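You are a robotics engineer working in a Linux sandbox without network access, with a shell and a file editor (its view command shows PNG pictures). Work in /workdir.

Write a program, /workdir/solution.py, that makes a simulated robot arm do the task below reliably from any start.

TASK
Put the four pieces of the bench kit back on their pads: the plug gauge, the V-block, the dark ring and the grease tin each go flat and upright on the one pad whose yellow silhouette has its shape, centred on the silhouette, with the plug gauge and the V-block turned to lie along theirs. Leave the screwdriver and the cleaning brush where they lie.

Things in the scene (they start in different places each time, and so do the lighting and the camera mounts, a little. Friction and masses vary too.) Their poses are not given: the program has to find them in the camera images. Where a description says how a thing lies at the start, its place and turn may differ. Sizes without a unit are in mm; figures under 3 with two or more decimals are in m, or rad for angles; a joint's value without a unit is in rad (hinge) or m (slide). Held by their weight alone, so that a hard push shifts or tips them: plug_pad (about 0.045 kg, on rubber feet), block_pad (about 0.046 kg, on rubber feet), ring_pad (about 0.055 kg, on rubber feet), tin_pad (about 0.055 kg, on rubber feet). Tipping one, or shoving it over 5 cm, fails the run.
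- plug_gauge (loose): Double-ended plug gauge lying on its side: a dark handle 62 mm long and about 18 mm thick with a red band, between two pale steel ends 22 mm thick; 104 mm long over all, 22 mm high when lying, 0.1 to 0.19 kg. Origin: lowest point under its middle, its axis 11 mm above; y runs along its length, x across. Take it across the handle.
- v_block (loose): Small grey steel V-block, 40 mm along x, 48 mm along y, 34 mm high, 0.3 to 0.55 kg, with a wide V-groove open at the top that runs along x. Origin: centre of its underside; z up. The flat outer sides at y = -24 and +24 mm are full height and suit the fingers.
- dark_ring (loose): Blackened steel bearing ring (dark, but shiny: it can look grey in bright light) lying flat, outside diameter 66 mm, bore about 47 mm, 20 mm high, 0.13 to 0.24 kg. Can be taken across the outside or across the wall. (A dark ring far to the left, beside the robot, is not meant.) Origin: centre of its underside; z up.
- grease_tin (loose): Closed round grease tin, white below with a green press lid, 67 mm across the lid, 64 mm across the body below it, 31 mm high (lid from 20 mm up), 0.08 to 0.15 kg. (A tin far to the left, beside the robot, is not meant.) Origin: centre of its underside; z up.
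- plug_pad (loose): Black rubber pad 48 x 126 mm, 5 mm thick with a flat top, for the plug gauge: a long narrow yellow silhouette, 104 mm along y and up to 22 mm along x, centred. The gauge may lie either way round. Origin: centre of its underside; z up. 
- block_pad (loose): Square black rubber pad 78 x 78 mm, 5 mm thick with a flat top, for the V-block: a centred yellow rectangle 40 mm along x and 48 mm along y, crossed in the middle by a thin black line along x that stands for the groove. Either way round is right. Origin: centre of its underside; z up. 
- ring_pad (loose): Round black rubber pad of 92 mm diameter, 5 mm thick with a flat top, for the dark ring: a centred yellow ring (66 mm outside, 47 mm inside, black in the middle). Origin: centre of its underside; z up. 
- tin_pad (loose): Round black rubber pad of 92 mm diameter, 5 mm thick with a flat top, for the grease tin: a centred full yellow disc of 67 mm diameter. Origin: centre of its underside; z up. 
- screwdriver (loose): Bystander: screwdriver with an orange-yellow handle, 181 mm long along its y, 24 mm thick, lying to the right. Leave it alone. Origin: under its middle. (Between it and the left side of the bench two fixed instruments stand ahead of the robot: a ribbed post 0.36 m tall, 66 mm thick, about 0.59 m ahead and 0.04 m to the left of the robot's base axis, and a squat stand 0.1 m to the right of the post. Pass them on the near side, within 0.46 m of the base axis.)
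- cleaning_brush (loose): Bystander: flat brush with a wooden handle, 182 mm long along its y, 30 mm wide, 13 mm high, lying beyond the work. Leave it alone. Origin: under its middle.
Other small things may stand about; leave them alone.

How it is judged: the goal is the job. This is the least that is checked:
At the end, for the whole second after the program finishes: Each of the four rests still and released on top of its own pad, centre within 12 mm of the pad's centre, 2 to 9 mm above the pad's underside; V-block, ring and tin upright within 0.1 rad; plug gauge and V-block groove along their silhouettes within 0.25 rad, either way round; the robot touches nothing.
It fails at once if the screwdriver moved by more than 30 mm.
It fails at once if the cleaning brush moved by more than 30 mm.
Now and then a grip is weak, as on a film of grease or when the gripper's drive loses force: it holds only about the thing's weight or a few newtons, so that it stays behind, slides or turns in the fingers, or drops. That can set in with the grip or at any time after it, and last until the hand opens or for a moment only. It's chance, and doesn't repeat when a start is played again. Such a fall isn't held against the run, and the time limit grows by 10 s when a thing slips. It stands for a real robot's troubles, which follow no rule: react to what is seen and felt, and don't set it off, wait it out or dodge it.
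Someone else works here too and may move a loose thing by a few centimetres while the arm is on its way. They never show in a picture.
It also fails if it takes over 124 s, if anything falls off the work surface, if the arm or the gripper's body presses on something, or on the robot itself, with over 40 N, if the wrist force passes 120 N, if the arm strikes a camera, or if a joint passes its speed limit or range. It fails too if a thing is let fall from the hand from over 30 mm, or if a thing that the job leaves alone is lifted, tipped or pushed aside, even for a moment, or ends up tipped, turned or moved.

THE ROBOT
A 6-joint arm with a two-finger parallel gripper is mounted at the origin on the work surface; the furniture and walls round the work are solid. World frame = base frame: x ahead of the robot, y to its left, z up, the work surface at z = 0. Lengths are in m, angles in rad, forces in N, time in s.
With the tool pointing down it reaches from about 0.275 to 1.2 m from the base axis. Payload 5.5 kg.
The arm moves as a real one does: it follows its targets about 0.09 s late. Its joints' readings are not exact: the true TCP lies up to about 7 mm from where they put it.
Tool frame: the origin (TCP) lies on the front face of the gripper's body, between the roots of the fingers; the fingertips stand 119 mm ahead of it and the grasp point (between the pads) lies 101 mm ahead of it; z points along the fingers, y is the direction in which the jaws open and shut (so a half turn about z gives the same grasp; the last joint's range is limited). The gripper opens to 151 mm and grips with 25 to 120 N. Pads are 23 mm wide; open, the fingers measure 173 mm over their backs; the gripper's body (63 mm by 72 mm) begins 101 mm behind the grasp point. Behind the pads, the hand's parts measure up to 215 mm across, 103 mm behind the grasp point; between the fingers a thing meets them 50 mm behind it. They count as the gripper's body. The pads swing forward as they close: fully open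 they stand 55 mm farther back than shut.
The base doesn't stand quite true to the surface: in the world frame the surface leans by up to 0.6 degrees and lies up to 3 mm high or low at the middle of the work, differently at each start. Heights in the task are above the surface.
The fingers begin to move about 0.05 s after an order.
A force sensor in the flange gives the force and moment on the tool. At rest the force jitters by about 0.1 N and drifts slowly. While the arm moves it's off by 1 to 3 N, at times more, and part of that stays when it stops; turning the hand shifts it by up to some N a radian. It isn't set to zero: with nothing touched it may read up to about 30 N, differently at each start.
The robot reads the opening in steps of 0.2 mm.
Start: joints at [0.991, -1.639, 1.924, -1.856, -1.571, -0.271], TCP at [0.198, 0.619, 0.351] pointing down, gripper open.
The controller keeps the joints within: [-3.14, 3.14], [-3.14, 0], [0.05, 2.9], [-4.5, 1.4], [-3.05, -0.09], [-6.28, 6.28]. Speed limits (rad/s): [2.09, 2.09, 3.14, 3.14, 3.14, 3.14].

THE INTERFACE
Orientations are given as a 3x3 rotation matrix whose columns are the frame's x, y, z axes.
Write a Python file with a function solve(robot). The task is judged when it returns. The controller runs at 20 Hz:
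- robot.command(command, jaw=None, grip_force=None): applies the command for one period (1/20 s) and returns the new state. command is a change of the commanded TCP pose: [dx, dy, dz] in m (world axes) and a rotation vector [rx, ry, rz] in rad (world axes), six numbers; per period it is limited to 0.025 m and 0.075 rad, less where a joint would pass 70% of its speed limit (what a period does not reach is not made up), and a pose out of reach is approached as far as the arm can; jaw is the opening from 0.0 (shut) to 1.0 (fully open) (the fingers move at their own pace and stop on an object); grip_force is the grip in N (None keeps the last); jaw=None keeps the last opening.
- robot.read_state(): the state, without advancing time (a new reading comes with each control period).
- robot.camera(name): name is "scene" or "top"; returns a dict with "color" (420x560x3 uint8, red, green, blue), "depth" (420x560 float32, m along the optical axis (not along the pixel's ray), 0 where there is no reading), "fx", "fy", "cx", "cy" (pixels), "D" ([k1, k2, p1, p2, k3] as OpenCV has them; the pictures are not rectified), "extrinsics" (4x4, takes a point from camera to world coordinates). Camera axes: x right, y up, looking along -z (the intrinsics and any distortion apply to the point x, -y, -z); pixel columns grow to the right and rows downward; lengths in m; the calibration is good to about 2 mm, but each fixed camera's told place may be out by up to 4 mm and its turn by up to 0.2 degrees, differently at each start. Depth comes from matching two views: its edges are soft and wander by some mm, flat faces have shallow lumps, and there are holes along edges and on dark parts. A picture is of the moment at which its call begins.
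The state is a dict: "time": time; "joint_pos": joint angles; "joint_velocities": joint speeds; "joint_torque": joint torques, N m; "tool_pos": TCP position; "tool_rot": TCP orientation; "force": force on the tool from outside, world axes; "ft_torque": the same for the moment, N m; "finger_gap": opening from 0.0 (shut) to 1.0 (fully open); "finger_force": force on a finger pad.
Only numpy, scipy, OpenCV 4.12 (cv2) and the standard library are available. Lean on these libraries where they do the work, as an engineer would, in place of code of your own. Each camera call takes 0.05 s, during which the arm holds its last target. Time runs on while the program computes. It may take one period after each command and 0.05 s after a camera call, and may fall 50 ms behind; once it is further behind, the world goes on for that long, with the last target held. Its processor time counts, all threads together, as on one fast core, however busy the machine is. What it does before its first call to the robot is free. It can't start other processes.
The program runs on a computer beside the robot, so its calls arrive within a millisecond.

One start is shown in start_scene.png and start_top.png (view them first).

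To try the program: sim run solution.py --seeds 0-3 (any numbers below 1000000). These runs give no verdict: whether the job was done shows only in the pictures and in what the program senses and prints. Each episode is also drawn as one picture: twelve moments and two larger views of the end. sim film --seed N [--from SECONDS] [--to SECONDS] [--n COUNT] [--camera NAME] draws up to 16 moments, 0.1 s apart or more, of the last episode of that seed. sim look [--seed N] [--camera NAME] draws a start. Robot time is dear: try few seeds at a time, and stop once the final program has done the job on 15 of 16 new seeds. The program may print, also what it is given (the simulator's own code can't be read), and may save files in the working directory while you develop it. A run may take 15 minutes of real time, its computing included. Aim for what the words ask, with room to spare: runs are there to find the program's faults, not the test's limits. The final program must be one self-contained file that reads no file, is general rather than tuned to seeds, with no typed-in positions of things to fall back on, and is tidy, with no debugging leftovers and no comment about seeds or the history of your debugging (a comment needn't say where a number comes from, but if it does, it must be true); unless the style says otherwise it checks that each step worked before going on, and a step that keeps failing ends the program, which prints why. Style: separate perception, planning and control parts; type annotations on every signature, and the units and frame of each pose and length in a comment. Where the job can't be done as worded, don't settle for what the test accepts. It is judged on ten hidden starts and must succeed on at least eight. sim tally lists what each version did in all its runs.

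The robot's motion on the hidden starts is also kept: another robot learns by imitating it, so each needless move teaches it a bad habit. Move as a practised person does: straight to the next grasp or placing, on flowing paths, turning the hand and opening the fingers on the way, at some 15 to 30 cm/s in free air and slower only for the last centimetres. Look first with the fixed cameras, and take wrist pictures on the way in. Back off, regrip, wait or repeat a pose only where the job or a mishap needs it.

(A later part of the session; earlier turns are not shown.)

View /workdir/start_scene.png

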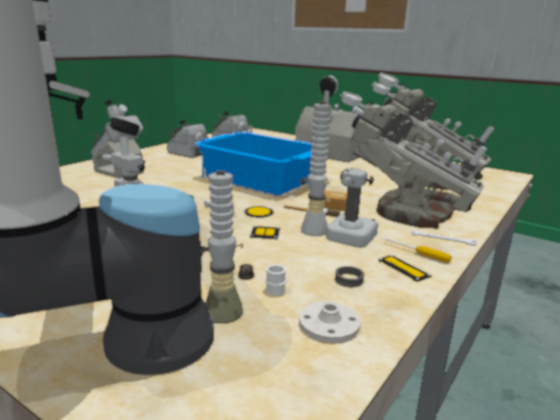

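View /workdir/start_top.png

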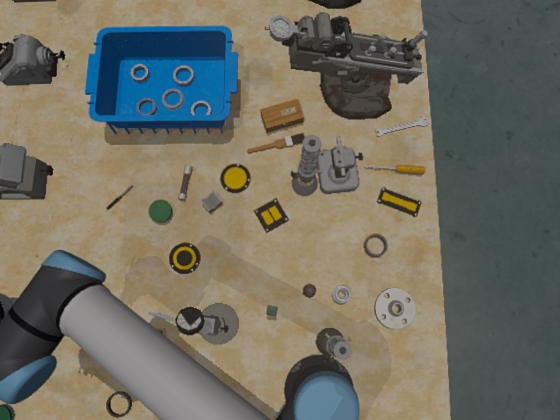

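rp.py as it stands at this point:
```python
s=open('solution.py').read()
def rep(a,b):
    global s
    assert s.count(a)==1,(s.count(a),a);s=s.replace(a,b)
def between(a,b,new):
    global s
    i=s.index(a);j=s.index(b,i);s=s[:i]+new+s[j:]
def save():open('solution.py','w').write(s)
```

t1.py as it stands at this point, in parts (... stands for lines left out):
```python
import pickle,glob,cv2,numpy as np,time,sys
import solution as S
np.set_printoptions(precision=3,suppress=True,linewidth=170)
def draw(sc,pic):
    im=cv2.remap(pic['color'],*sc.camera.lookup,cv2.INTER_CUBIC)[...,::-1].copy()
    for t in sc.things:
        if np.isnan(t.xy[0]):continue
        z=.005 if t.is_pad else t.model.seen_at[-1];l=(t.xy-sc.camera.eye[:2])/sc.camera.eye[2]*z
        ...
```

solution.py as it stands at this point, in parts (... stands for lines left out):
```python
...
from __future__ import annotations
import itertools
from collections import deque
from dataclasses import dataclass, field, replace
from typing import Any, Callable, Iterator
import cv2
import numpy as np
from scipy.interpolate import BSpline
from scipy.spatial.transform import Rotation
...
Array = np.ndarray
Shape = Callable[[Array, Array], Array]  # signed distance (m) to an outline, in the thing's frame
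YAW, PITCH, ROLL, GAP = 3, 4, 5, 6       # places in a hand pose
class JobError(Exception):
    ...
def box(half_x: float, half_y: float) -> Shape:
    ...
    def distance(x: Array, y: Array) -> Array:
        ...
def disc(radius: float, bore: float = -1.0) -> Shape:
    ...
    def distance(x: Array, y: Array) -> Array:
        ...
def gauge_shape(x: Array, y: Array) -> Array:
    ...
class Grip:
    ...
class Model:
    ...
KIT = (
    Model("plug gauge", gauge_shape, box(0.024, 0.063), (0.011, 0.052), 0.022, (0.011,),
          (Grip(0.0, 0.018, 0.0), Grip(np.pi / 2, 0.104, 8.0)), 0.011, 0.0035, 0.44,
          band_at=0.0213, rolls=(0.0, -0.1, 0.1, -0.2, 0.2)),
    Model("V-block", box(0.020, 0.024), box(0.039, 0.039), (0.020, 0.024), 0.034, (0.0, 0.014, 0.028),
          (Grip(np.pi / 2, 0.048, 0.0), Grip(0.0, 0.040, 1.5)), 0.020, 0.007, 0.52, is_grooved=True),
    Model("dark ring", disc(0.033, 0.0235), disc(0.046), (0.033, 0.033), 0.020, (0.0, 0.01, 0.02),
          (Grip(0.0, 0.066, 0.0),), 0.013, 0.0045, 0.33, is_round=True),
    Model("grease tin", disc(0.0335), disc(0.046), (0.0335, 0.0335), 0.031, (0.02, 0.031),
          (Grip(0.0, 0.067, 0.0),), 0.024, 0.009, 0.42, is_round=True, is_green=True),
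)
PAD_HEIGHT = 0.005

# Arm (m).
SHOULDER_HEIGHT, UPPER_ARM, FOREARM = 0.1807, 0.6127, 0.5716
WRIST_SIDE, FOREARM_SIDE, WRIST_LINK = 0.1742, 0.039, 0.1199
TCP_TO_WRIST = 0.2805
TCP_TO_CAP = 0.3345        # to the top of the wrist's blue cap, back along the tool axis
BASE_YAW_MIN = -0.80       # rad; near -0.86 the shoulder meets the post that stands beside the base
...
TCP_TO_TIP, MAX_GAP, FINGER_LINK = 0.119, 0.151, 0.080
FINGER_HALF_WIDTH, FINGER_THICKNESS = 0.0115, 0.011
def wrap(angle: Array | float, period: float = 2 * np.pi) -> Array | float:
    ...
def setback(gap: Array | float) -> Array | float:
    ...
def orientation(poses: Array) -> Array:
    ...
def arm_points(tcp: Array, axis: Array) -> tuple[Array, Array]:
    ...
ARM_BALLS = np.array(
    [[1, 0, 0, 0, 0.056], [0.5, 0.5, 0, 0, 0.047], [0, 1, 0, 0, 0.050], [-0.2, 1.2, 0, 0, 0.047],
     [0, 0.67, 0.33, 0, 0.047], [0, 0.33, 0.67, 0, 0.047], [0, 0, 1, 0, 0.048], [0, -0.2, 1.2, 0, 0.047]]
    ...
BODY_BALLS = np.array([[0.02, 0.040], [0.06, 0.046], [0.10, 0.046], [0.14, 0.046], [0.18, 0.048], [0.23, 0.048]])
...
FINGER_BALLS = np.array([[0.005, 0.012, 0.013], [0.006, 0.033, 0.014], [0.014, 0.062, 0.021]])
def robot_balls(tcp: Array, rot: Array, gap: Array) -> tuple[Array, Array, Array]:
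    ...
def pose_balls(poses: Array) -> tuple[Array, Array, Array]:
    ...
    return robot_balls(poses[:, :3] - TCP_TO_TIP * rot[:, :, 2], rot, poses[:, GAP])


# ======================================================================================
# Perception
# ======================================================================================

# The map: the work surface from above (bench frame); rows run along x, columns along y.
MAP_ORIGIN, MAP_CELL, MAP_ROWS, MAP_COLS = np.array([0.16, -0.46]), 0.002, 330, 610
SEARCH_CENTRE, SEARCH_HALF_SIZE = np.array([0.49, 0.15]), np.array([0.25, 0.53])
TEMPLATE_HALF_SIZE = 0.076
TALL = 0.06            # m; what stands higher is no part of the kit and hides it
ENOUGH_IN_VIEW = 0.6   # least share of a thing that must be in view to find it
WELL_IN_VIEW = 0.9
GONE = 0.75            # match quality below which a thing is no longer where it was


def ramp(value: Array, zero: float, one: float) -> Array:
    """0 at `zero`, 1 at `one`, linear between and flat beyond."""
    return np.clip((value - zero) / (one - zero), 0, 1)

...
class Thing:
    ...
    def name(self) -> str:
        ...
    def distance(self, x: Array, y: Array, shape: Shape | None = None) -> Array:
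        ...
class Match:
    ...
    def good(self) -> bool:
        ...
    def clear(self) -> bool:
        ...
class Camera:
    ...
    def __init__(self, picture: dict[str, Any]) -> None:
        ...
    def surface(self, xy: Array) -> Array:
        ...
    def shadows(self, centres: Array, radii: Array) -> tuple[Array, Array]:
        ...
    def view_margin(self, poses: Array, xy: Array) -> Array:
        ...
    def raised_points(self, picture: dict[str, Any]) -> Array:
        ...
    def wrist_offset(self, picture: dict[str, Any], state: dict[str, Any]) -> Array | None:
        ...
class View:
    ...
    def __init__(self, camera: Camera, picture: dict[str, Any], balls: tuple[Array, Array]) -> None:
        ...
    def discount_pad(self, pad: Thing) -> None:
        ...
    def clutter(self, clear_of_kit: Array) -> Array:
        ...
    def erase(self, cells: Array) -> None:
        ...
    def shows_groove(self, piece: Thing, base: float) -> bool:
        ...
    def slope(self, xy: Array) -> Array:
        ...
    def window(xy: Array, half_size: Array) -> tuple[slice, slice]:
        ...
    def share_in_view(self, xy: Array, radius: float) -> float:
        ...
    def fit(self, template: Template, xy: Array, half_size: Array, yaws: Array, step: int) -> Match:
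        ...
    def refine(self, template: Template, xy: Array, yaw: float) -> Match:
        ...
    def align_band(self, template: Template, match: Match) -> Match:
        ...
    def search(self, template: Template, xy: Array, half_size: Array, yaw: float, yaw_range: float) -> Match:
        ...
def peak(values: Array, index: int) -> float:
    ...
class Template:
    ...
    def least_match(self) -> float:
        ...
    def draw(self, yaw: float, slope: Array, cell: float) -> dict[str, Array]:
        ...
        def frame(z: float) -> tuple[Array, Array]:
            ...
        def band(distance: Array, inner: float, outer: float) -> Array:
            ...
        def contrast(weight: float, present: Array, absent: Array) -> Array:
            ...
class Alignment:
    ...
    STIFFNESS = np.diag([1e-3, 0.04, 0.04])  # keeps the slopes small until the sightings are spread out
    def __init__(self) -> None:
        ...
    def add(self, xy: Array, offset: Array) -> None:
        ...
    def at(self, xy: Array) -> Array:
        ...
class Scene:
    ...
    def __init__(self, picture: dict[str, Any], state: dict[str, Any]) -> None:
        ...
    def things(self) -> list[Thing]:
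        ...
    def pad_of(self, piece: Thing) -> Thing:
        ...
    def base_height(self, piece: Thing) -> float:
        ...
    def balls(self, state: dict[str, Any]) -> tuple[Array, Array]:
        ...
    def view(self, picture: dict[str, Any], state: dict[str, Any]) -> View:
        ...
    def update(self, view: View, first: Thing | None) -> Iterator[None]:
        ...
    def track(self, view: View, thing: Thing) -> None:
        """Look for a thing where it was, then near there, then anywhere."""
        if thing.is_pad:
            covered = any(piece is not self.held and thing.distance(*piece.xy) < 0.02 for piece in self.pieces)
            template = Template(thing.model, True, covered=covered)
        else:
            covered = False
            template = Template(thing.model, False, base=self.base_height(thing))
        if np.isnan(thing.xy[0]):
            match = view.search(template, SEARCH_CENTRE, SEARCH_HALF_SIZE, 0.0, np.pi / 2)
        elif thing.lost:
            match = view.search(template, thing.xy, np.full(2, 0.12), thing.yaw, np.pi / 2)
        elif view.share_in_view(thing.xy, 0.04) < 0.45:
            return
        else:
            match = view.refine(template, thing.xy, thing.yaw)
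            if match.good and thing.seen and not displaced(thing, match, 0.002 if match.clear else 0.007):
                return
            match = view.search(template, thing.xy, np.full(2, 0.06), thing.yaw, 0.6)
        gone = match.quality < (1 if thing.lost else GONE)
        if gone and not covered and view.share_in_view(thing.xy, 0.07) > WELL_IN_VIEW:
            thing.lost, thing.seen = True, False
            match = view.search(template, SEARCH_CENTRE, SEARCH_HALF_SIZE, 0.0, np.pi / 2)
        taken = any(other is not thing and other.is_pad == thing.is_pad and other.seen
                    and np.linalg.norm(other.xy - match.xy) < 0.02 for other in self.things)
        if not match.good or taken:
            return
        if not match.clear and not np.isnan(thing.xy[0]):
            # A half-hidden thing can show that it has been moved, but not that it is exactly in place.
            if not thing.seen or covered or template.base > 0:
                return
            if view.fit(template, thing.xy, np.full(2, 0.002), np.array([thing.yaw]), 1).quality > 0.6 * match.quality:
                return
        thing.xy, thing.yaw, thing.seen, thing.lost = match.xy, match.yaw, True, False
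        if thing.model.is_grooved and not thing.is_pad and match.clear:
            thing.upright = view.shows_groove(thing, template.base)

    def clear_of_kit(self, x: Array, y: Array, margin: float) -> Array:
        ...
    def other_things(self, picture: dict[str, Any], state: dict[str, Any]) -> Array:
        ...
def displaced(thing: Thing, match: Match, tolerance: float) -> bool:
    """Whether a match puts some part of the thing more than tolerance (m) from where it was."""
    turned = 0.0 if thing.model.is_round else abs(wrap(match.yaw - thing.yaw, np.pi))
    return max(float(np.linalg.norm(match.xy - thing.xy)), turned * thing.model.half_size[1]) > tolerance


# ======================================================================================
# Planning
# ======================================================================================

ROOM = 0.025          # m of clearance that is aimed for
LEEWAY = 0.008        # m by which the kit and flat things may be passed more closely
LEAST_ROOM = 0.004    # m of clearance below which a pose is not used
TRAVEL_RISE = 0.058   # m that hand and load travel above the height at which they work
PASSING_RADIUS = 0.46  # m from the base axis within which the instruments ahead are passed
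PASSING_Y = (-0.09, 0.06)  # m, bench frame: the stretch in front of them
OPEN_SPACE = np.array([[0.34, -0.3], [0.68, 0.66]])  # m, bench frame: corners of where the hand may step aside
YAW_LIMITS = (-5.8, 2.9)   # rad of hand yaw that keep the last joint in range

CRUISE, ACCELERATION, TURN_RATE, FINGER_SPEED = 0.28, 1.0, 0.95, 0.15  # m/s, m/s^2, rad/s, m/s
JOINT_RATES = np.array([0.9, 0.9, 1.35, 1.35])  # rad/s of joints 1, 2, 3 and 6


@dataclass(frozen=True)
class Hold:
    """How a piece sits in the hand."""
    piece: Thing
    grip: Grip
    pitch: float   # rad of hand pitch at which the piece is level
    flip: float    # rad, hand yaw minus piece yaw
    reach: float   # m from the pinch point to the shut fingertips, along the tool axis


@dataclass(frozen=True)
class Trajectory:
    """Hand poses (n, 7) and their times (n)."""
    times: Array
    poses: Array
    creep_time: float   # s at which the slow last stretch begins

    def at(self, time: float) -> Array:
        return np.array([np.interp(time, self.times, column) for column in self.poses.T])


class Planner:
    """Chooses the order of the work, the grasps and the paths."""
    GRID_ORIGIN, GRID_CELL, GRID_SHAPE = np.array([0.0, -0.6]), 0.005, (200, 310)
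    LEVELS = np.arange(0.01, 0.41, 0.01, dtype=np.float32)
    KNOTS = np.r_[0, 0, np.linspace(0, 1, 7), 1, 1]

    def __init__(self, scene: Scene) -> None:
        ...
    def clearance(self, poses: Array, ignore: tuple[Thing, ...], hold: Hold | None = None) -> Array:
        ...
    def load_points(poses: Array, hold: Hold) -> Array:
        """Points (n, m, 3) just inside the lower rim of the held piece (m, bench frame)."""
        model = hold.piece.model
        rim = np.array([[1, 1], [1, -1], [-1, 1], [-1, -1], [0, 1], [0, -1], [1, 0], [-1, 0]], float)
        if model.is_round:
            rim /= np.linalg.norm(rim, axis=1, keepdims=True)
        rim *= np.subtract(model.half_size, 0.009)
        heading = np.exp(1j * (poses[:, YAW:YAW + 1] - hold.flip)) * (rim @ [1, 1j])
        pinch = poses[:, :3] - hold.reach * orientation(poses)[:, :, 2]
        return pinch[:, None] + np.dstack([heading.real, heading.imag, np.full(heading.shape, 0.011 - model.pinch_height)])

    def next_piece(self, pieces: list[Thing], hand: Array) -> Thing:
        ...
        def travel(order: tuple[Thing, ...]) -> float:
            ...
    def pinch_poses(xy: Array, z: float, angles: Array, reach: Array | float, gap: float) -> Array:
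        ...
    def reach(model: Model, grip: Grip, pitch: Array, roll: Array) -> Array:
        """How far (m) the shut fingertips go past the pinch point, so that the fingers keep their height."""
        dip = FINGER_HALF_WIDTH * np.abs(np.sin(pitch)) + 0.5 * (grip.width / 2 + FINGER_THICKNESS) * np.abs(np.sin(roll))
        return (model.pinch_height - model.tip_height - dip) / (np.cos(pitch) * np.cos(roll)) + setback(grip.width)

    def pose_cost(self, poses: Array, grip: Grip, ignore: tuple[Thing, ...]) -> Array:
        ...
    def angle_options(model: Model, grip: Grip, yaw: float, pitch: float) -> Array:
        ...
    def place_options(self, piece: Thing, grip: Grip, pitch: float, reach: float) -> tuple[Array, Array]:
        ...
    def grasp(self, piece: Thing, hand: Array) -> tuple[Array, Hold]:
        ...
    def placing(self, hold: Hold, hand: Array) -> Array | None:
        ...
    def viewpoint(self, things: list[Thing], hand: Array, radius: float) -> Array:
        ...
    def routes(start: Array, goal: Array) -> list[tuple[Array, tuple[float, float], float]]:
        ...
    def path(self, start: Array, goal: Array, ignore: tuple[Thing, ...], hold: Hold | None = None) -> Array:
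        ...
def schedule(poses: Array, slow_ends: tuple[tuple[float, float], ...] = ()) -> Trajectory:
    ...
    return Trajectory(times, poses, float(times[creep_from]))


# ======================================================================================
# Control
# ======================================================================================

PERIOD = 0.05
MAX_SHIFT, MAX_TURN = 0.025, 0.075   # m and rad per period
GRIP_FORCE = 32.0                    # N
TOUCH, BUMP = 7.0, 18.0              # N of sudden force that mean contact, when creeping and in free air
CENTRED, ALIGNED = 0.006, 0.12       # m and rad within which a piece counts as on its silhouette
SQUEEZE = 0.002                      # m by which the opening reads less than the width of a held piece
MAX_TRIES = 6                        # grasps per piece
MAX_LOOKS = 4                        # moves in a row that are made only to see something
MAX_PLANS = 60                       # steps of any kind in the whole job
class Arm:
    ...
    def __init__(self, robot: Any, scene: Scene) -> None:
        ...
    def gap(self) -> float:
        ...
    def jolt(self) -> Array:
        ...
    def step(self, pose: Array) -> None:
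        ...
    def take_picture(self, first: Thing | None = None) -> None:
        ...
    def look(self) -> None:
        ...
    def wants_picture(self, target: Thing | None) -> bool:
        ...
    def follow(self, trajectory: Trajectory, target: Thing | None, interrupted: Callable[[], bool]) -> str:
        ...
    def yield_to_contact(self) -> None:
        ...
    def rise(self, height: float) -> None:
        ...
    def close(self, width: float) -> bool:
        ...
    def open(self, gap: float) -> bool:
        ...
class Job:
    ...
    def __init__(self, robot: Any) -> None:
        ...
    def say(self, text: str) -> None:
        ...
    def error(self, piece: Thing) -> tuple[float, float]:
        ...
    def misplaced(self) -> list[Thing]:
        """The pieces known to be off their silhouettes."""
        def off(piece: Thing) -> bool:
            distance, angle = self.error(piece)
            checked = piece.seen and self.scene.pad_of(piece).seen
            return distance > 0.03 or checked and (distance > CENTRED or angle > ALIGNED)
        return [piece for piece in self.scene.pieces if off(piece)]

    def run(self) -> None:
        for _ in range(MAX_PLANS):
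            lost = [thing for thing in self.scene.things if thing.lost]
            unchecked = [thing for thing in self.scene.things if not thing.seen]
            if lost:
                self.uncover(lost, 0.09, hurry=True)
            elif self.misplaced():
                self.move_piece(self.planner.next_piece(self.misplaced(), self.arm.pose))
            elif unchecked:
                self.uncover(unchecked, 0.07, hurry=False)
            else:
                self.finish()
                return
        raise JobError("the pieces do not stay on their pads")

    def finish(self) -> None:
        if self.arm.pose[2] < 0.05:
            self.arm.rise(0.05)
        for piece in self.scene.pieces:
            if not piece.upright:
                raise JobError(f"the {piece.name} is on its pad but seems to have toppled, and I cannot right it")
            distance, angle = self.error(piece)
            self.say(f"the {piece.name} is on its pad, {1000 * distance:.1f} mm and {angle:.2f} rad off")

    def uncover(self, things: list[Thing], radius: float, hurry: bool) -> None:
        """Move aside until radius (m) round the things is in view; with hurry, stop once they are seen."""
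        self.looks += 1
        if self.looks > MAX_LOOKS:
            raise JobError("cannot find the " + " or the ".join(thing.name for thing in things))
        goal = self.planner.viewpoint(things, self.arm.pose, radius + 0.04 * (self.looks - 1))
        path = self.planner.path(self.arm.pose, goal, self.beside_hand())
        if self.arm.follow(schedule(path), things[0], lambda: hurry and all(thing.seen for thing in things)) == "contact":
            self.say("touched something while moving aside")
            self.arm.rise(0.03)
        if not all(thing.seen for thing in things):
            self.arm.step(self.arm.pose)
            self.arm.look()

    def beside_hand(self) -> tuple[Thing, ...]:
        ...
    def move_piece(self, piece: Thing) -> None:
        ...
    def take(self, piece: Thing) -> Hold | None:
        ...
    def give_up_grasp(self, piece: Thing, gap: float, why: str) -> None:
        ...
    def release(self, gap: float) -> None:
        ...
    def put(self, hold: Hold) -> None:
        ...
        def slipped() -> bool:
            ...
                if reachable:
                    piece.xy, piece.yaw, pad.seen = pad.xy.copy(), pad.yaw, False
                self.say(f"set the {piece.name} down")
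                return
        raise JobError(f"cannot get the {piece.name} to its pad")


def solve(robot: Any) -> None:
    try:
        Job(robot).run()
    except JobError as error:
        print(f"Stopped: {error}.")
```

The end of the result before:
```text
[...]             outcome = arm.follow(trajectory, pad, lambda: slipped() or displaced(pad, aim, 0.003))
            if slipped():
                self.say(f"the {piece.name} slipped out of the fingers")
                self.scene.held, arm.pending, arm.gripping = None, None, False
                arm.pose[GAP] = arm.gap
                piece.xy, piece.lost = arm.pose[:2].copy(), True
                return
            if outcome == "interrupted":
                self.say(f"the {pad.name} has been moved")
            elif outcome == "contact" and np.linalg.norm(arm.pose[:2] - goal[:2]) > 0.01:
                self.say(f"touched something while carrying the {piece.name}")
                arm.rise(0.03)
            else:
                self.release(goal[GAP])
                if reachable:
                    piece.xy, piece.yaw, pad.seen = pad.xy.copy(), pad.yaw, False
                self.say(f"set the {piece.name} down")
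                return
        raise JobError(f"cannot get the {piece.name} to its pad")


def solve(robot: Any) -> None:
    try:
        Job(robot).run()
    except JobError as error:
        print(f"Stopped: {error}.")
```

```bash
cd /workdir; cat > p9.py <<'E'
from rp import *
rep("""            if not thing.seen or covered or template.base > 0:
                return
""","""            if thing.lost:
                thing.xy = match.xy  # the place to uncover next
            if not thing.seen or covered or template.base > 0:
                return
""")
rep("""        if self.arm.follow(schedule(path), things[0], lambda: hurry and all(thing.seen for thing in things)) == "contact":
""","""        outcome = self.arm.follow(schedule(path), things[0], lambda: hurry and all(thing.seen for thing in things))
        if outcome == "contact":
""")
rep("""        return pinch[:, None] + np.dstack([heading.real, heading.imag, np.full(heading.shape, 0.011 - model.pinch_height)])
""","""        below = np.full(heading.shape, 0.011 - model.pinch_height)
        return pinch[:, None] + np.dstack([heading.real, heading.imag, below])
""")
rep("""        dip = FINGER_HALF_WIDTH * np.abs(np.sin(pitch)) + 0.5 * (grip.width / 2 + FINGER_THICKNESS) * np.abs(np.sin(roll))
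""","""        dip = FINGER_HALF_WIDTH * np.abs(np.sin(pitch))
        dip += 0.5 * (grip.width / 2 + FINGER_THICKNESS) * np.abs(np.sin(roll))
""")
rep("KIT = (\n","KIT = (\n    # The gauge is taken across its handle; end to end is the last resort where the arm has no room.\n")
rep("""    def at(self, time: float) -> Array:
""",'''    def at(self, time: float) -> Array:
        """The hand pose (bench frame) at a time (s)."""
''')
rep("    def run(self) -> None:\n",'    def run(self) -> None:\n        """Find what is lost, else move what is misplaced, else check what has not been seen yet."""\n')
rep("    def finish(self) -> None:\n",'    def finish(self) -> None:\n        """Make sure that the hand is clear of the pieces, and report on them."""\n')
rep("def solve(robot: Any) -> None:\n",'def solve(robot: Any) -> None:\n    """Do the job, or print why it had to stop."""\n')
rep("    GRID_ORIGIN, GRID_CELL, GRID_SHAPE = np.array([0.0, -0.6]), 0.005, (200, 310)\n    LEVELS = np.arange(0.01, 0.41, 0.01, dtype=np.float32)\n    KNOTS = np.r_[0, 0, np.linspace(0, 1, 7), 1, 1]\n",
"    GRID_ORIGIN, GRID_CELL, GRID_SHAPE = np.array([0.0, -0.6]), 0.005, (200, 310)  # of obstacles; m, bench frame\n    LEVELS = np.arange(0.01, 0.41, 0.01, dtype=np.float32)  # m above the surface\n    KNOTS = np.r_[0, 0, np.linspace(0, 1, 7), 1, 1]         # of a path's spline\n")
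rep("SEARCH_CENTRE, SEARCH_HALF_SIZE = np.array([0.49, 0.15]), np.array([0.25, 0.53])\nTEMPLATE_HALF_SIZE = 0.076\n","SEARCH_CENTRE, SEARCH_HALF_SIZE = np.array([0.49, 0.15]), np.array([0.25, 0.53])  # m: the bench ahead of the robot\nTEMPLATE_HALF_SIZE = 0.076  # m\n")
rep("WELL_IN_VIEW = 0.9\n","WELL_IN_VIEW = 0.9     # least share for its pose to count as exact\n")
rep("PAD_HEIGHT = 0.005\n","PAD_HEIGHT = 0.005  # m\n");rep("PERIOD = 0.05\n","PERIOD = 0.05                        # s\n")
rep("# The map: the work surface from above (bench frame)","# The map: the work surface from above (m, bench frame)")
save()
E
python3 p9.py; awk 'length>120{print FILENAME":"FNR": "length}' solution.py; python3 -c "import solution"; sim run solution.py --seeds 100-107 | grep -v "drawn\| down$"
cat > ends.py <<'E'
import cv2,glob,sys,os,numpy as np
ims=[]
for s in range(int(sys.argv[1]),int(sys.argv[2])+1):
    f=max(glob.glob('pics/film_*_%d.png'%s),key=os.path.getmtime);im=cv2.imread(f)[675:,:600][120:330,110:490]
    ims.append(cv2.putText(cv2.resize(im,None,fx=2.4,fy=2.4,interpolation=cv2.INTER_CUBIC),str(s),(5,25),0,.9,(0,0,255),2))
cv2.imwrite('a.png',np.vstack([np.hstack(ims[i:i+2]) for i in range(0,len(ims),2)]))
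E
python3 ends.py 100 107
```

View /workdir/a.png

```text
seed 100: ran (21.97 s, 0.22 s of it while the program computed)
  peaks (forces smoothed over 0.04 s; joint_speed as a share of its limit): {'wrist_N': 36.57, 'joint_speed': 0.49}
  printed:
     20.6 s: the plug gauge is on its pad, 1.2 mm and 0.01 rad off
     20.6 s: the V-block is on its pad, 3.0 mm and 0.03 rad off
     20.6 s: the dark ring is on its pad, 2.2 mm and 0.00 rad off
     20.6 s: the grease tin is on its pad, 1.5 mm and 0.00 rad off
seed 101: ran (24.77 s, 0.23 s of it while the program computed)
  peaks (forces smoothed over 0.04 s; joint_speed as a share of its limit): {'wrist_N': 73.62, 'joint_speed': 0.4}
  printed:
     23.4 s: the plug gauge is on its pad, 1.1 mm and 0.00 rad off
     23.4 s: the V-block is on its pad, 5.1 mm and 0.02 rad off
     23.4 s: the dark ring is on its pad, 3.7 mm and 0.00 rad off
     23.4 s: the grease tin is on its pad, 1.7 mm and 0.00 rad off
seed 102: ran (30.12 s, 0.23 s of it while the program computed)
  peaks (forces smoothed over 0.04 s; joint_speed as a share of its limit): {'wrist_N': 23.35, 'joint_speed': 0.41}; upsets: ['plug_gauge was moved 26 mm at 0.9 s']
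  printed:
      1.2 s: the plug gauge has been moved
     16.0 s: the V-block slipped out of the fingers
     28.8 s: the plug gauge is on its pad, 1.9 mm and 0.03 rad off
     28.8 s: the V-block is on its pad, 2.9 mm and 0.04 rad off
     28.8 s: the dark ring is on its pad, 1.7 mm and 0.00 rad off
     28.8 s: the grease tin is on its pad, 2.2 mm and 0.00 rad off
seed 103: ran (28.97 s, 0.23 s of it while the program computed)
  peaks (forces smoothed over 0.04 s; joint_speed as a share of its limit): {'wrist_N': 28.79, 'joint_speed': 0.5}; upsets: ['plug_gauge was moved 18 mm at 1.7 s']
  printed:
      8.2 s: the dark ring slipped out of the fingers
     27.6 s: the plug gauge is on its pad, 0.8 mm and 0.01 rad off
     27.6 s: the V-block is on its pad, 2.7 mm and 0.02 rad off
     27.6 s: the dark ring is on its pad, 2.0 mm and 0.00 rad off
     27.6 s: the grease tin is on its pad, 1.9 mm and 0.00 rad off
seed 104: ran (25.02 s, 0.22 s of it while the program computed)
  peaks (forces smoothed over 0.04 s; joint_speed as a share of its limit): {'wrist_N': 21.56, 'joint_speed': 0.42}
  printed:
     23.7 s: the plug gauge is on its pad, 4.1 mm and 0.02 rad off
     23.7 s: the V-block is on its pad, 4.9 mm and 0.09 rad off
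     23.7 s: the dark ring is on its pad, 1.3 mm and 0.00 rad off
     23.7 s: the grease tin is on its pad, 2.4 mm and 0.00 rad off
seed 105: ran (23.13 s, 0.23 s of it while the program computed)
  peaks (forces smoothed over 0.04 s; joint_speed as a share of its limit): {'wrist_N': 32.94, 'joint_speed': 0.53}; upsets: ['plug_gauge was moved 29 mm at 1.5 s']
  printed:
      2.1 s: the plug gauge has been moved
     21.8 s: the plug gauge is on its pad, 1.8 mm and 0.00 rad off
     21.8 s: the V-block is on its pad, 2.0 mm and 0.00 rad off
     21.8 s: the dark ring is on its pad, 3.0 mm and 0.00 rad off
     21.8 s: the grease tin is on its pad, 2.4 mm and 0.00 rad off
seed 106: ran (23.81 s, 0.21 s of it while the program computed)
  peaks (forces smoothed over 0.04 s; joint_speed as a share of its limit): {'wrist_N': 24.14, 'joint_speed': 0.53}
  printed:
     22.5 s: the plug gauge is on its pad, 1.4 mm and 0.01 rad off
     22.5 s: the V-block is on its pad, 1.4 mm and 0.05 rad off
     22.5 s: the dark ring is on its pad, 0.3 mm and 0.00 rad off
     22.5 s: the grease tin is on its pad, 4.7 mm and 0.00 rad off
seed 107: ran (25.62 s, 0.23 s of it while the program computed)
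  peaks (forces smoothed over 0.04 s; joint_speed as a share of its limit): {'wrist_N': 30.81, 'joint_speed': 0.5}
  printed:
     24.3 s: the plug gauge is on its pad, 2.3 mm and 0.01 rad off
     24.3 s: the V-block is on its pad, 3.9 mm and 0.00 rad off
     24.3 s: the dark ring is on its pad, 3.5 mm and 0.00 rad off
     24.3 s: the grease tin is on its pad, 1.0 mm and 0.00 rad off
8 run
```

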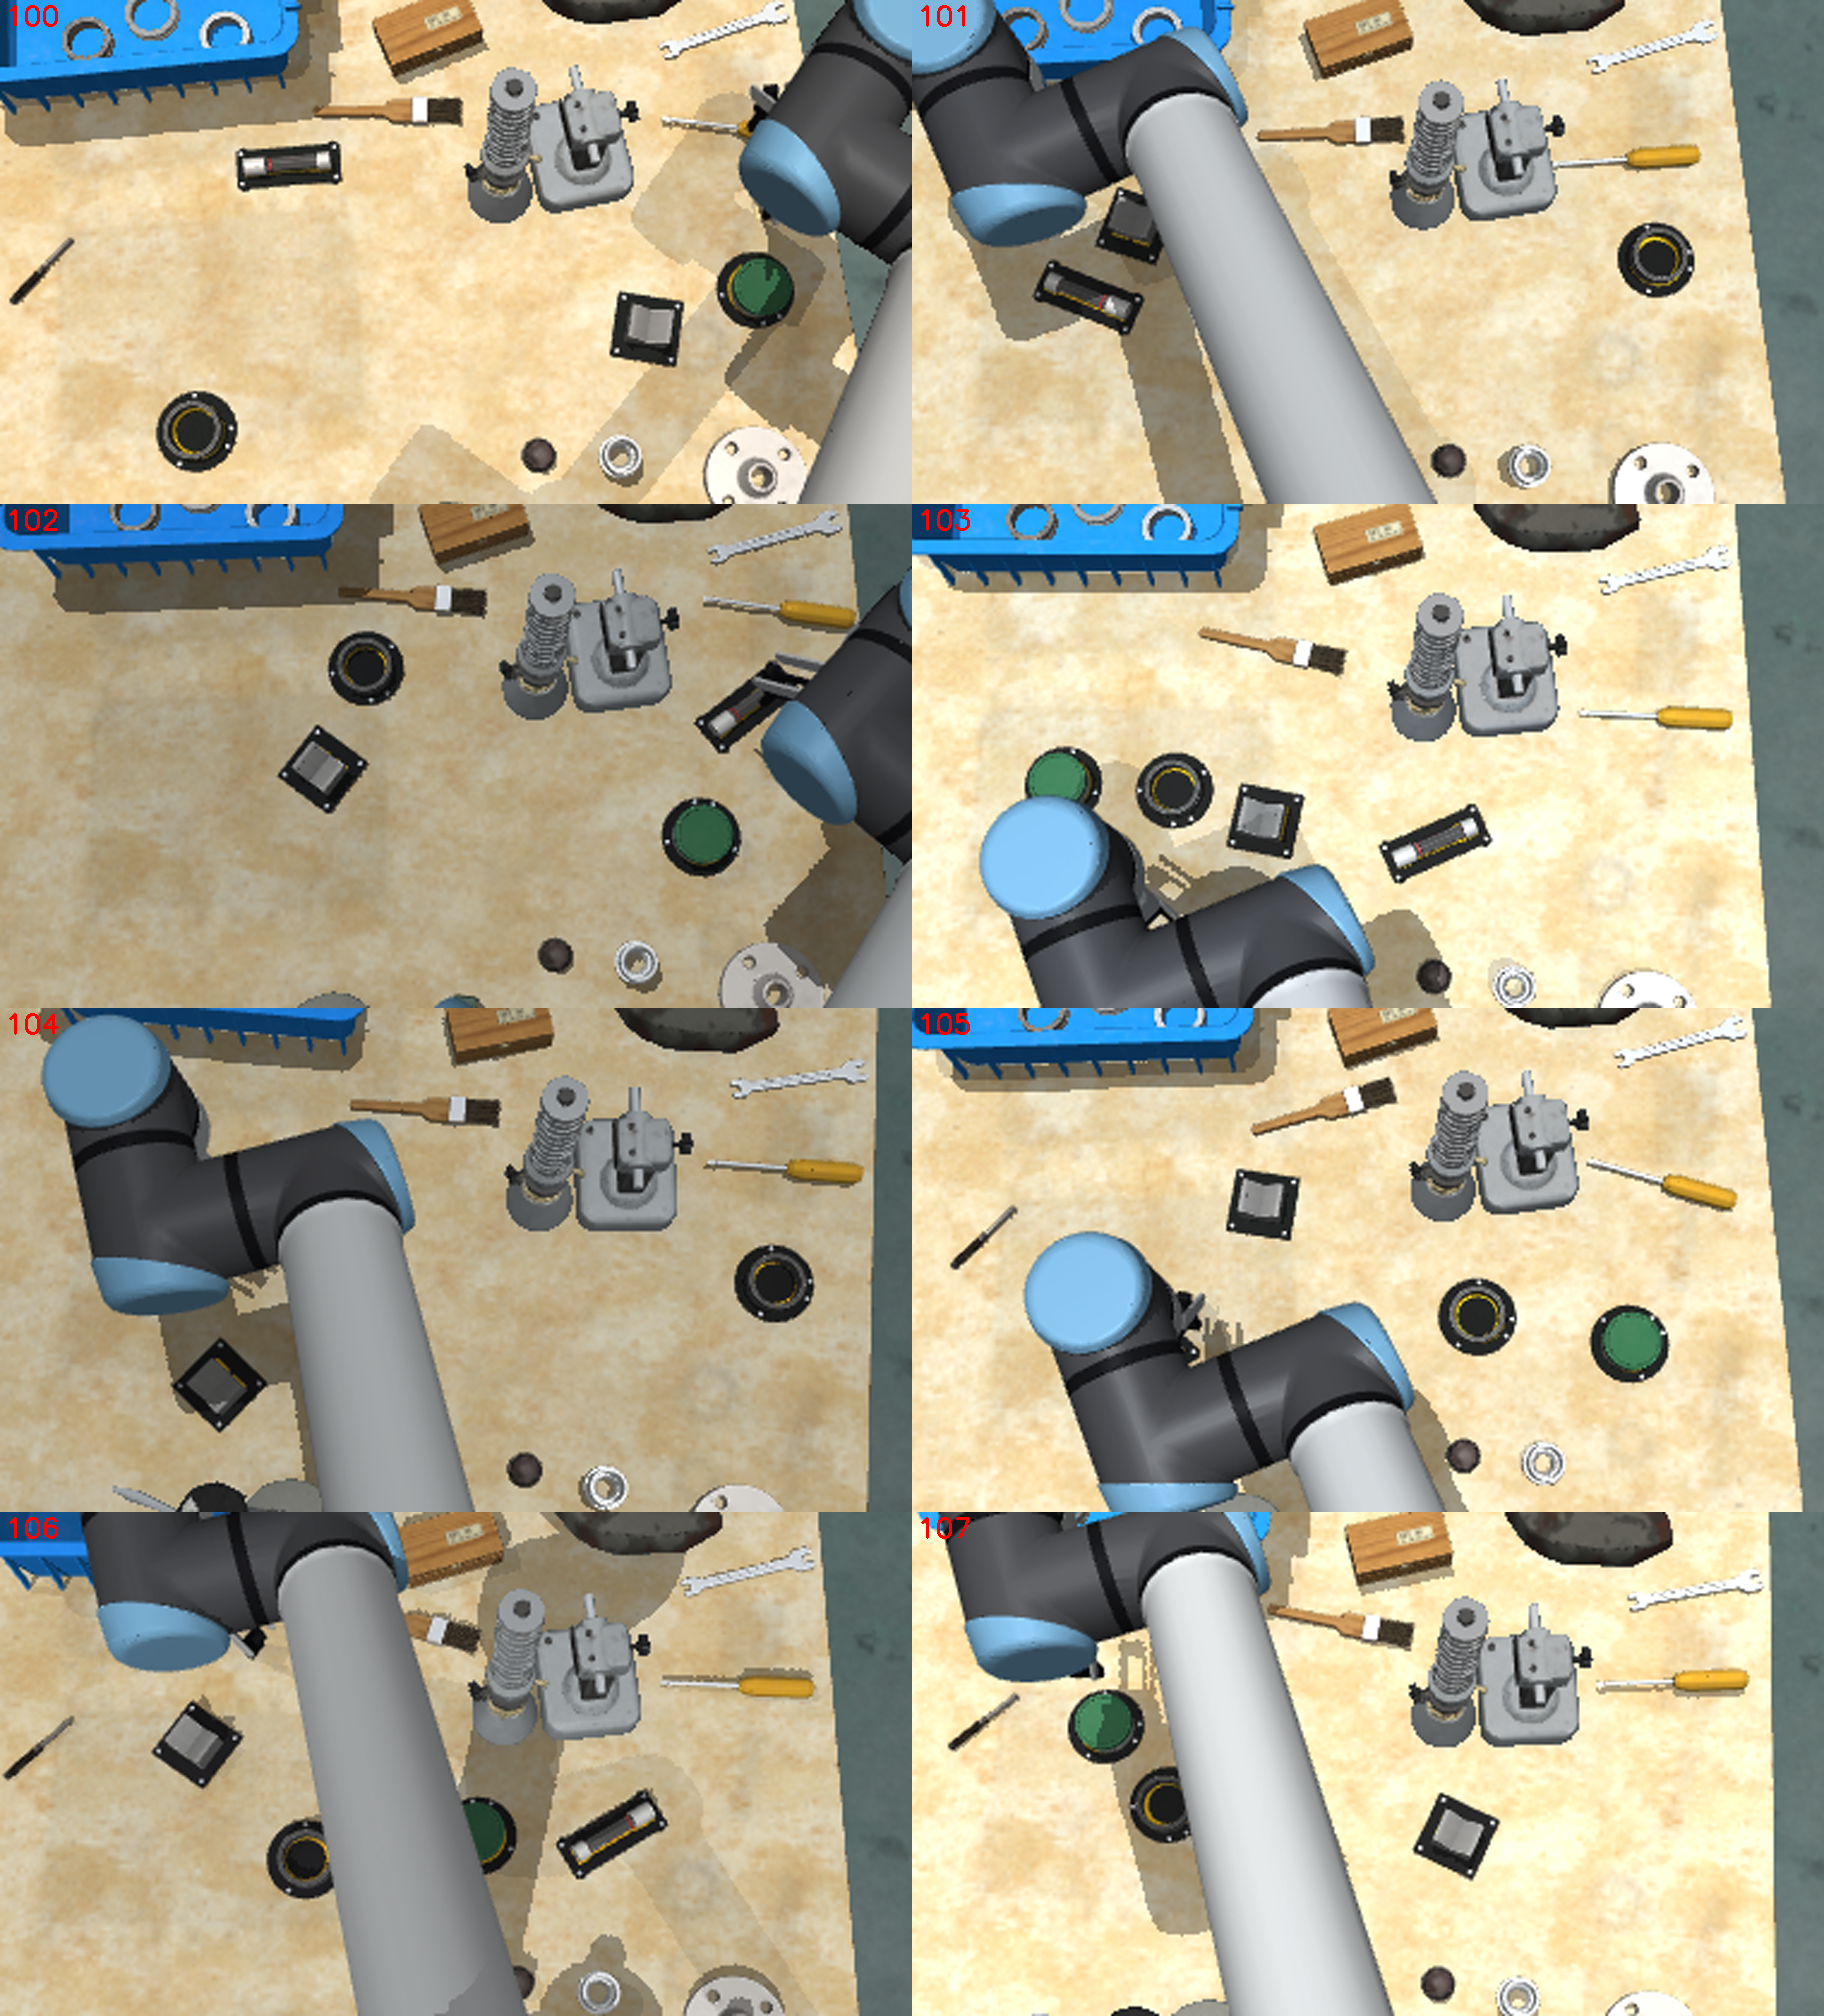

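```bash
cd /workdir; sim run solution.py --seeds 108-115 | grep -v "drawn"; python3 ends.py 108 115; sim tally | tail -4
```

View /workdir/a.png

```text
seed 108: ran (26.25 s, 0.25 s of it while the program computed)
  peaks (forces smoothed over 0.04 s; joint_speed as a share of its limit): {'wrist_N': 26.73, 'joint_speed': 0.46}; upsets: ['plug_gauge was moved 27 mm at 6.8 s']
  printed:
      4.8 s: set the dark ring down
      7.3 s: the plug gauge has been moved
     13.1 s: set the plug gauge down
     17.5 s: set the grease tin down
     23.6 s: set the V-block down
     24.9 s: the plug gauge is on its pad, 2.4 mm and 0.03 rad off
     24.9 s: the V-block is on its pad, 2.0 mm and 0.01 rad off
     24.9 s: the dark ring is on its pad, 4.1 mm and 0.00 rad off
     24.9 s: the grease tin is on its pad, 1.9 mm and 0.00 rad off
seed 109: ran (25.02 s, 0.22 s of it while the program computed)
  peaks (forces smoothed over 0.04 s; joint_speed as a share of its limit): {'wrist_N': 32.79, 'joint_speed': 0.43}
  printed:
      6.1 s: set the grease tin down
     11.4 s: set the dark ring down
     16.3 s: set the V-block down
     22.6 s: set the plug gauge down
     23.7 s: the plug gauge is on its pad, 3.5 mm and 0.02 rad off
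     23.7 s: the V-block is on its pad, 3.1 mm and 0.00 rad off
     23.7 s: the dark ring is on its pad, 1.6 mm and 0.00 rad off
     23.7 s: the grease tin is on its pad, 4.8 mm and 0.00 rad off
seed 110: ran (21.87 s, 0.22 s of it while the program computed)
  peaks (forces smoothed over 0.04 s; joint_speed as a share of its limit): {'wrist_N': 27.69, 'joint_speed': 0.39}
  printed:
      5.5 s: set the V-block down
      9.5 s: set the dark ring down
     15.3 s: set the plug gauge down
     19.4 s: set the grease tin down
     20.5 s: the plug gauge is on its pad, 0.8 mm and 0.01 rad off
     20.5 s: the V-block is on its pad, 3.0 mm and 0.08 rad off
     20.5 s: the dark ring is on its pad, 2.0 mm and 0.00 rad off
     20.5 s: the grease tin is on its pad, 0.3 mm and 0.00 rad off
seed 111: ran (25.04 s, 0.24 s of it while the program computed)
  peaks (forces smoothed over 0.04 s; joint_speed as a share of its limit): {'wrist_N': 30.41, 'joint_speed': 0.53}
  printed:
      5.0 s: set the dark ring down
     10.3 s: set the plug gauge down
     15.6 s: set the grease tin down
     22.5 s: set the V-block down
     23.7 s: the plug gauge is on its pad, 1.9 mm and 0.01 rad off
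     23.7 s: the V-block is on its pad, 1.3 mm and 0.06 rad off
     23.7 s: the dark ring is on its pad, 0.6 mm and 0.00 rad off
     23.7 s: the grease tin is on its pad, 3.5 mm and 0.00 rad off
seed 112: ran (22.76 s, 0.21 s of it while the program computed)
  peaks (forces smoothed over 0.04 s; joint_speed as a share of its limit): {'wrist_N': 24.3, 'joint_speed': 0.49}
  printed:
      5.7 s: set the V-block down
     10.3 s: set the plug gauge down
     15.8 s: set the dark ring down
     20.4 s: set the grease tin down
     21.4 s: the plug gauge is on its pad, 2.1 mm and 0.01 rad off
     21.4 s: the V-block is on its pad, 3.9 mm and 0.04 rad off
     21.4 s: the dark ring is on its pad, 2.7 mm and 0.00 rad off
     21.4 s: the grease tin is on its pad, 0.5 mm and 0.00 rad off
seed 113: ran (33.02 s, 0.17 s of it while the program computed)
  peaks (forces smoothed over 0.04 s; joint_speed as a share of its limit): {'wrist_N': 35.86, 'joint_speed': 0.53}
  printed:
      6.4 s: set the plug gauge down
     11.8 s: set the dark ring down
     16.7 s: set the grease tin down
     20.0 s: the V-block slipped out of the fingers
     23.7 s: the V-block slipped out of the fingers
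     30.5 s: set the V-block down
     31.7 s: the plug gauge is on its pad, 1.5 mm and 0.01 rad off
     31.7 s: the V-block is on its pad, 1.7 mm and 0.01 rad off
     31.7 s: the dark ring is on its pad, 1.6 mm and 0.00 rad off
     31.7 s: the grease tin is on its pad, 1.3 mm and 0.00 rad off
seed 114: ran (25.13 s, 0.23 s of it while the program computed)
  peaks (forces smoothed over 0.04 s; joint_speed as a share of its limit): {'wrist_N': 32.22, 'joint_speed': 0.43}
  printed:
      5.7 s: set the V-block down
     11.5 s: set the plug gauge down
     16.4 s: set the dark ring down
     22.6 s: set the grease tin down
     23.8 s: the plug gauge is on its pad, 1.8 mm and 0.01 rad off
     23.8 s: the V-block is on its pad, 2.5 mm and 0.10 rad off
     23.8 s: the dark ring is on its pad, 4.2 mm and 0.00 rad off
     23.8 s: the grease tin is on its pad, 1.9 mm and 0.00 rad off
seed 115: ran (23.27 s, 0.23 s of it while the program computed)
  peaks (forces smoothed over 0.04 s; joint_speed as a share of its limit): {'wrist_N': 28.2, 'joint_speed': 0.53}
  printed:
      5.3 s: set the dark ring down
     10.6 s: set the V-block down
     16.6 s: set the plug gauge down
     20.7 s: set the grease tin down
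     21.9 s: the plug gauge is on its pad, 1.0 mm and 0.02 rad off
     21.9 s: the V-block is on its pad, 3.1 mm and 0.03 rad off
     21.9 s: the dark ring is on its pad, 3.0 mm and 0.00 rad off
     21.9 s: the grease tin is on its pad, 2.4 mm and 0.00 rad off
8 run
version 9, fa.py: 2 runs, on seeds 14-15; peak wrist force 89 N, highest fall 1 mm, largest shift of a thing to be left alone 0 mm
version 10, fb.py: 1 runs, on seeds 16; peak wrist force 25 N, highest fall 0 mm, largest shift of a thing to be left alone 0 mm
version 11, fc.py: 1 runs, on seeds 17; peak wrist force 21 N, highest fall 0 mm, largest shift of a thing to be left alone 0 mm
version 12, solution.py as it stands: 16 runs, on seeds 100-115; peak wrist force 74 N, highest fall 1 mm, largest shift of a thing to be left alone 0 mm
```

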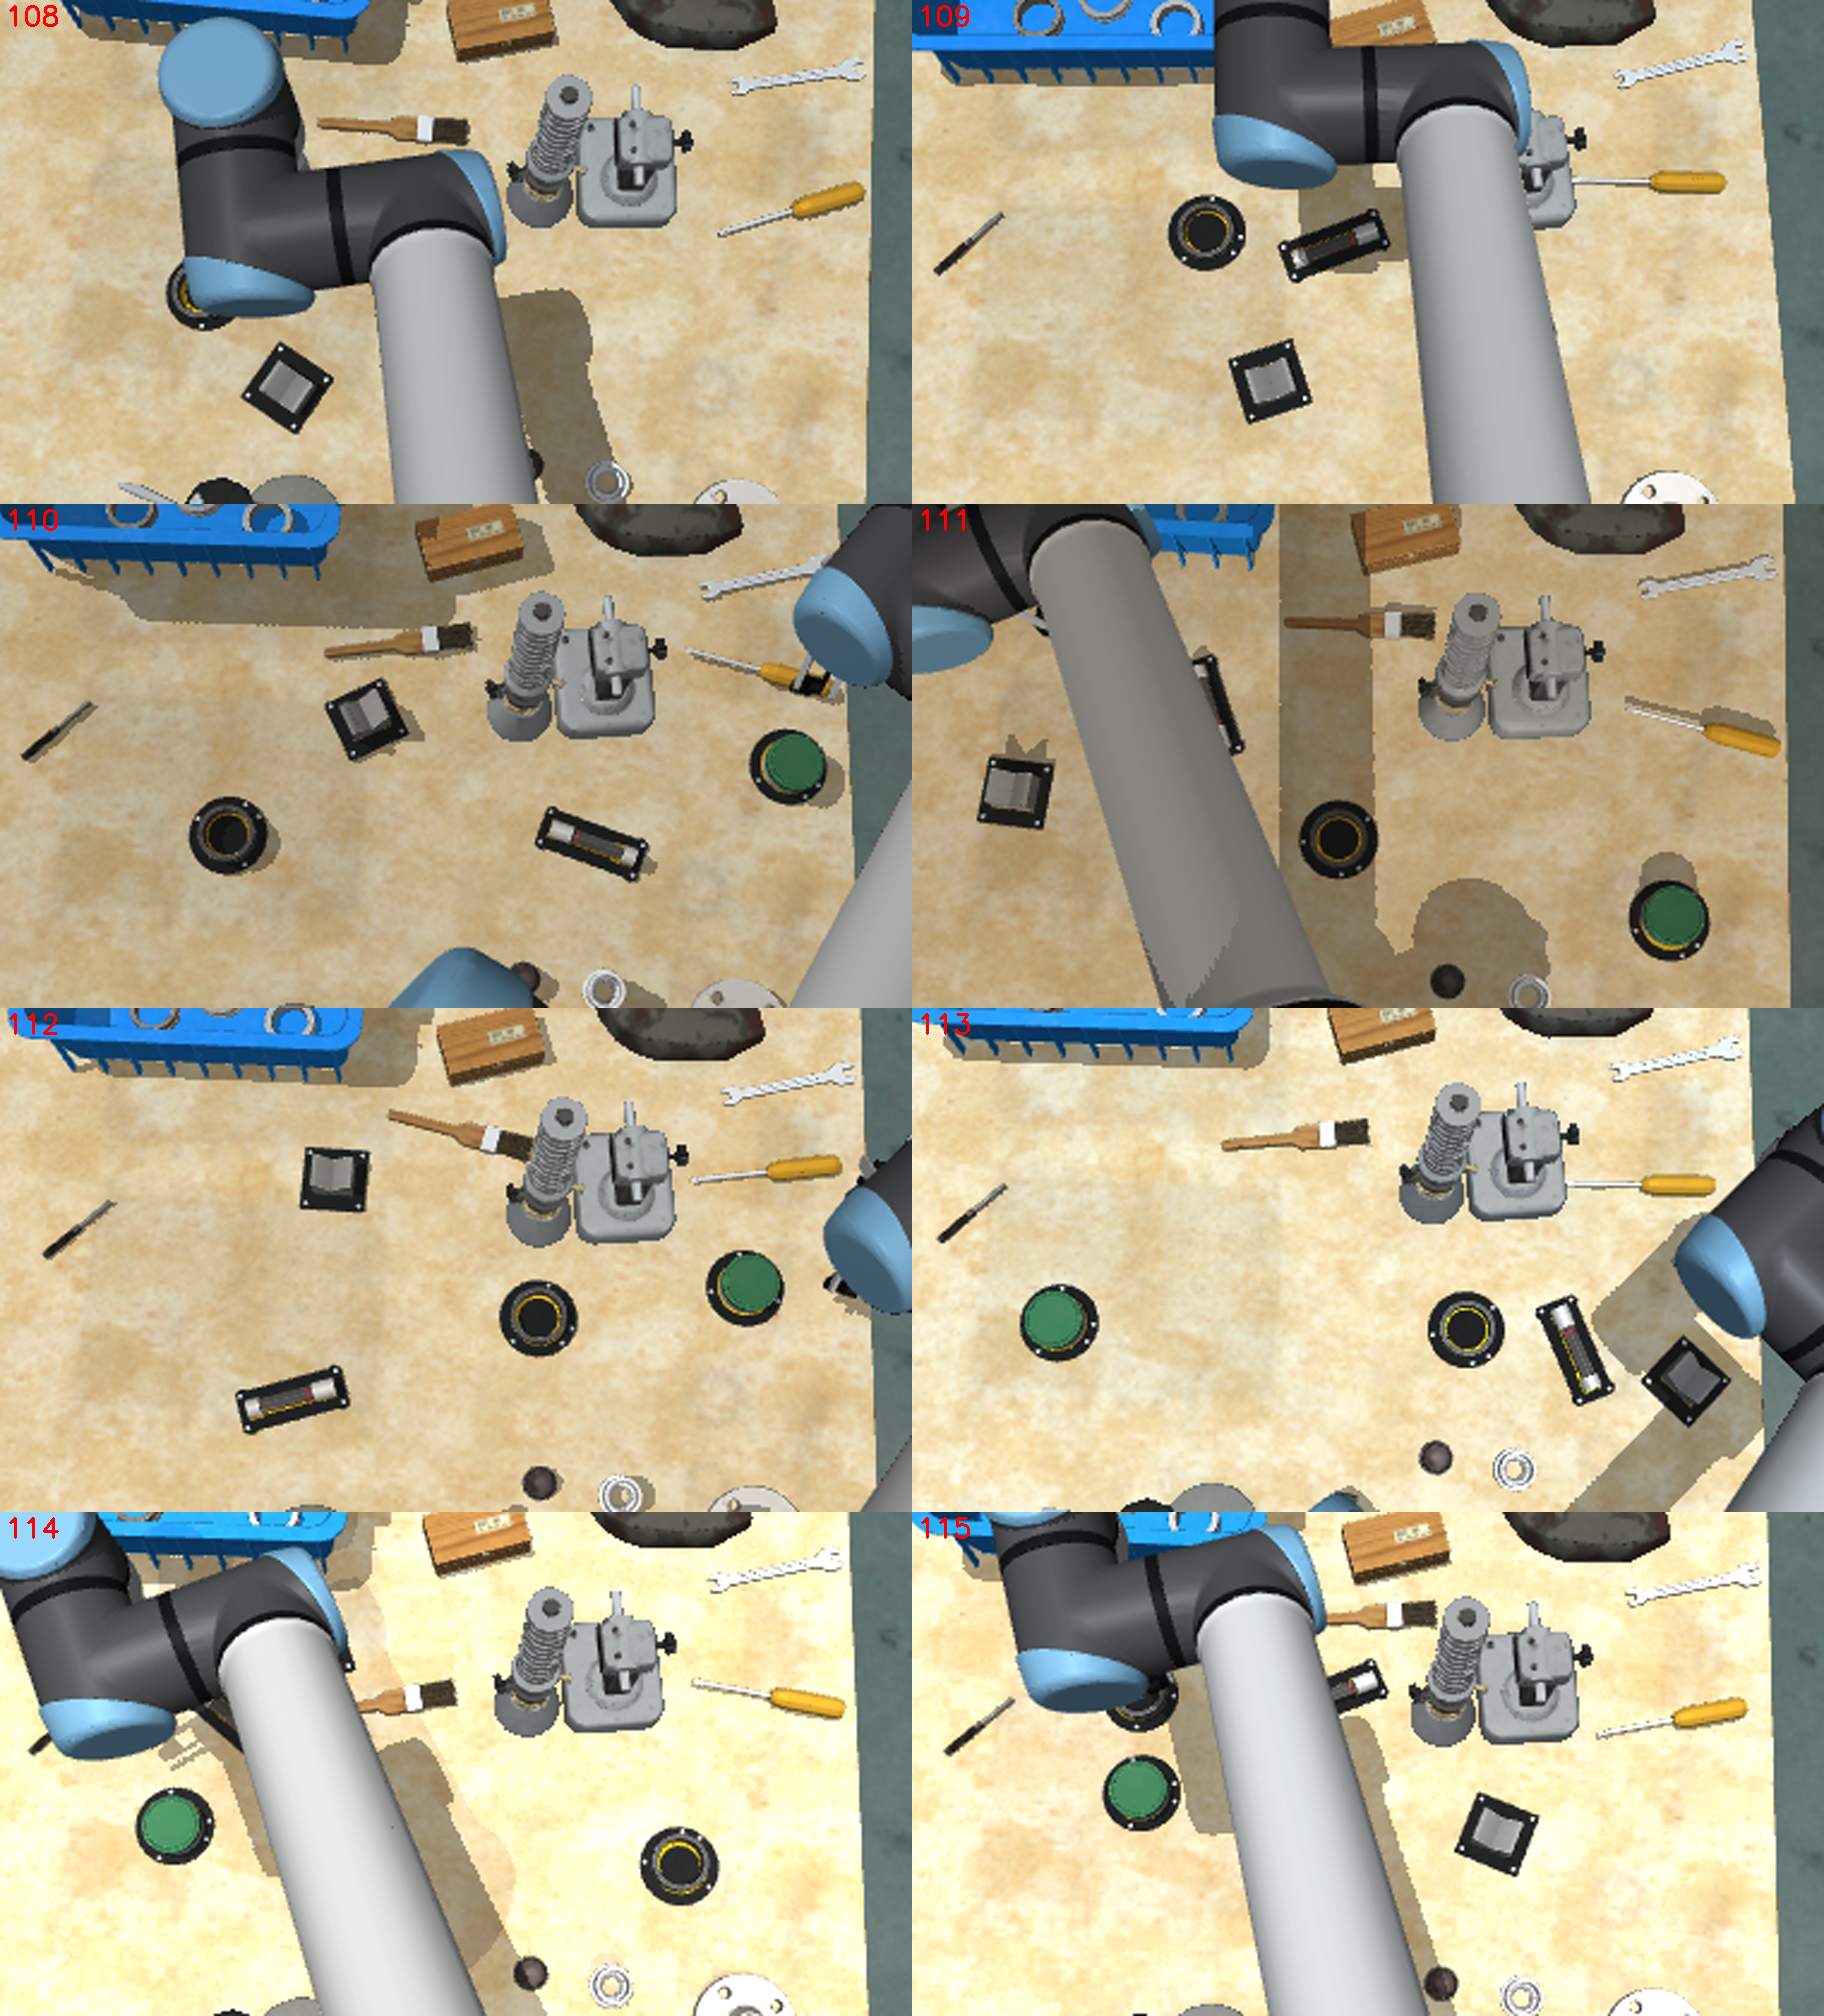

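```bash
cd /workdir; sim tally; rm -rf logs logs1 logs2 e1.pkl e3_*.pkl __pycache__; grep -n "^import\|^from\|open(\|seed" solution.py
```

```text
version 1, cap.py: 16 runs, on seeds 0-15; peak wrist force 0 N, highest fall 0 mm, largest shift of a thing to be left alone 0 mm
version 2, e1.py: 1 runs, on seeds 3; peak wrist force 47 N, highest fall 0 mm, largest shift of a thing to be left alone 0 mm
version 3, e2.py: 1 runs, on seeds 3; peak wrist force 2 N, highest fall 0 mm, largest shift of a thing to be left alone 0 mm
version 4, e3.py: 5 runs, on seeds 0-4; peak wrist force 39 N, highest fall 0 mm, largest shift of a thing to be left alone 0 mm
version 5, dev.py: 3 runs, on seeds 0-2; peak wrist force 90 N, highest fall 0 mm, largest shift of a thing to be left alone 0 mm
version 6, dev.py: 4 runs, on seeds 0-3; peak wrist force 44 N, highest fall 2 mm, largest shift of a thing to be left alone 0 mm
version 7, dev.py: 6 runs, on seeds 3-8; peak wrist force 74 N, highest fall 0 mm, largest shift of a thing to be left alone 0 mm
version 8, dev.py: 6 runs, on seeds 6,9-13; peak wrist force 61 N, highest fall 0 mm, largest shift of a thing to be left alone 0 mm
version 9, fa.py: 2 runs, on seeds 14-15; peak wrist force 89 N, highest fall 1 mm, largest shift of a thing to be left alone 0 mm
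version 10, fb.py: 1 runs, on seeds 16; peak wrist force 25 N, highest fall 0 mm, largest shift of a thing to be left alone 0 mm
version 11, fc.py: 1 runs, on seeds 17; peak wrist force 21 N, highest fall 0 mm, largest shift of a thing to be left alone 0 mm
version 12, solution.py as it stands: 16 runs, on seeds 100-115; peak wrist force 74 N, highest fall 1 mm, largest shift of a thing to be left alone 0 mm
13:from __future__ import annotations
15:import itertools
16:from collections import deque
17:from dataclasses import dataclass, field, replace
18:from typing import Any, Callable, Iterator
20:import cv2
21:import numpy as np
22:from scipy.interpolate import BSpline
23:from scipy.spatial.transform import Rotation
1093:    def open(self, gap: float) -> bool:
1221:        if not self.arm.open(gap):
```

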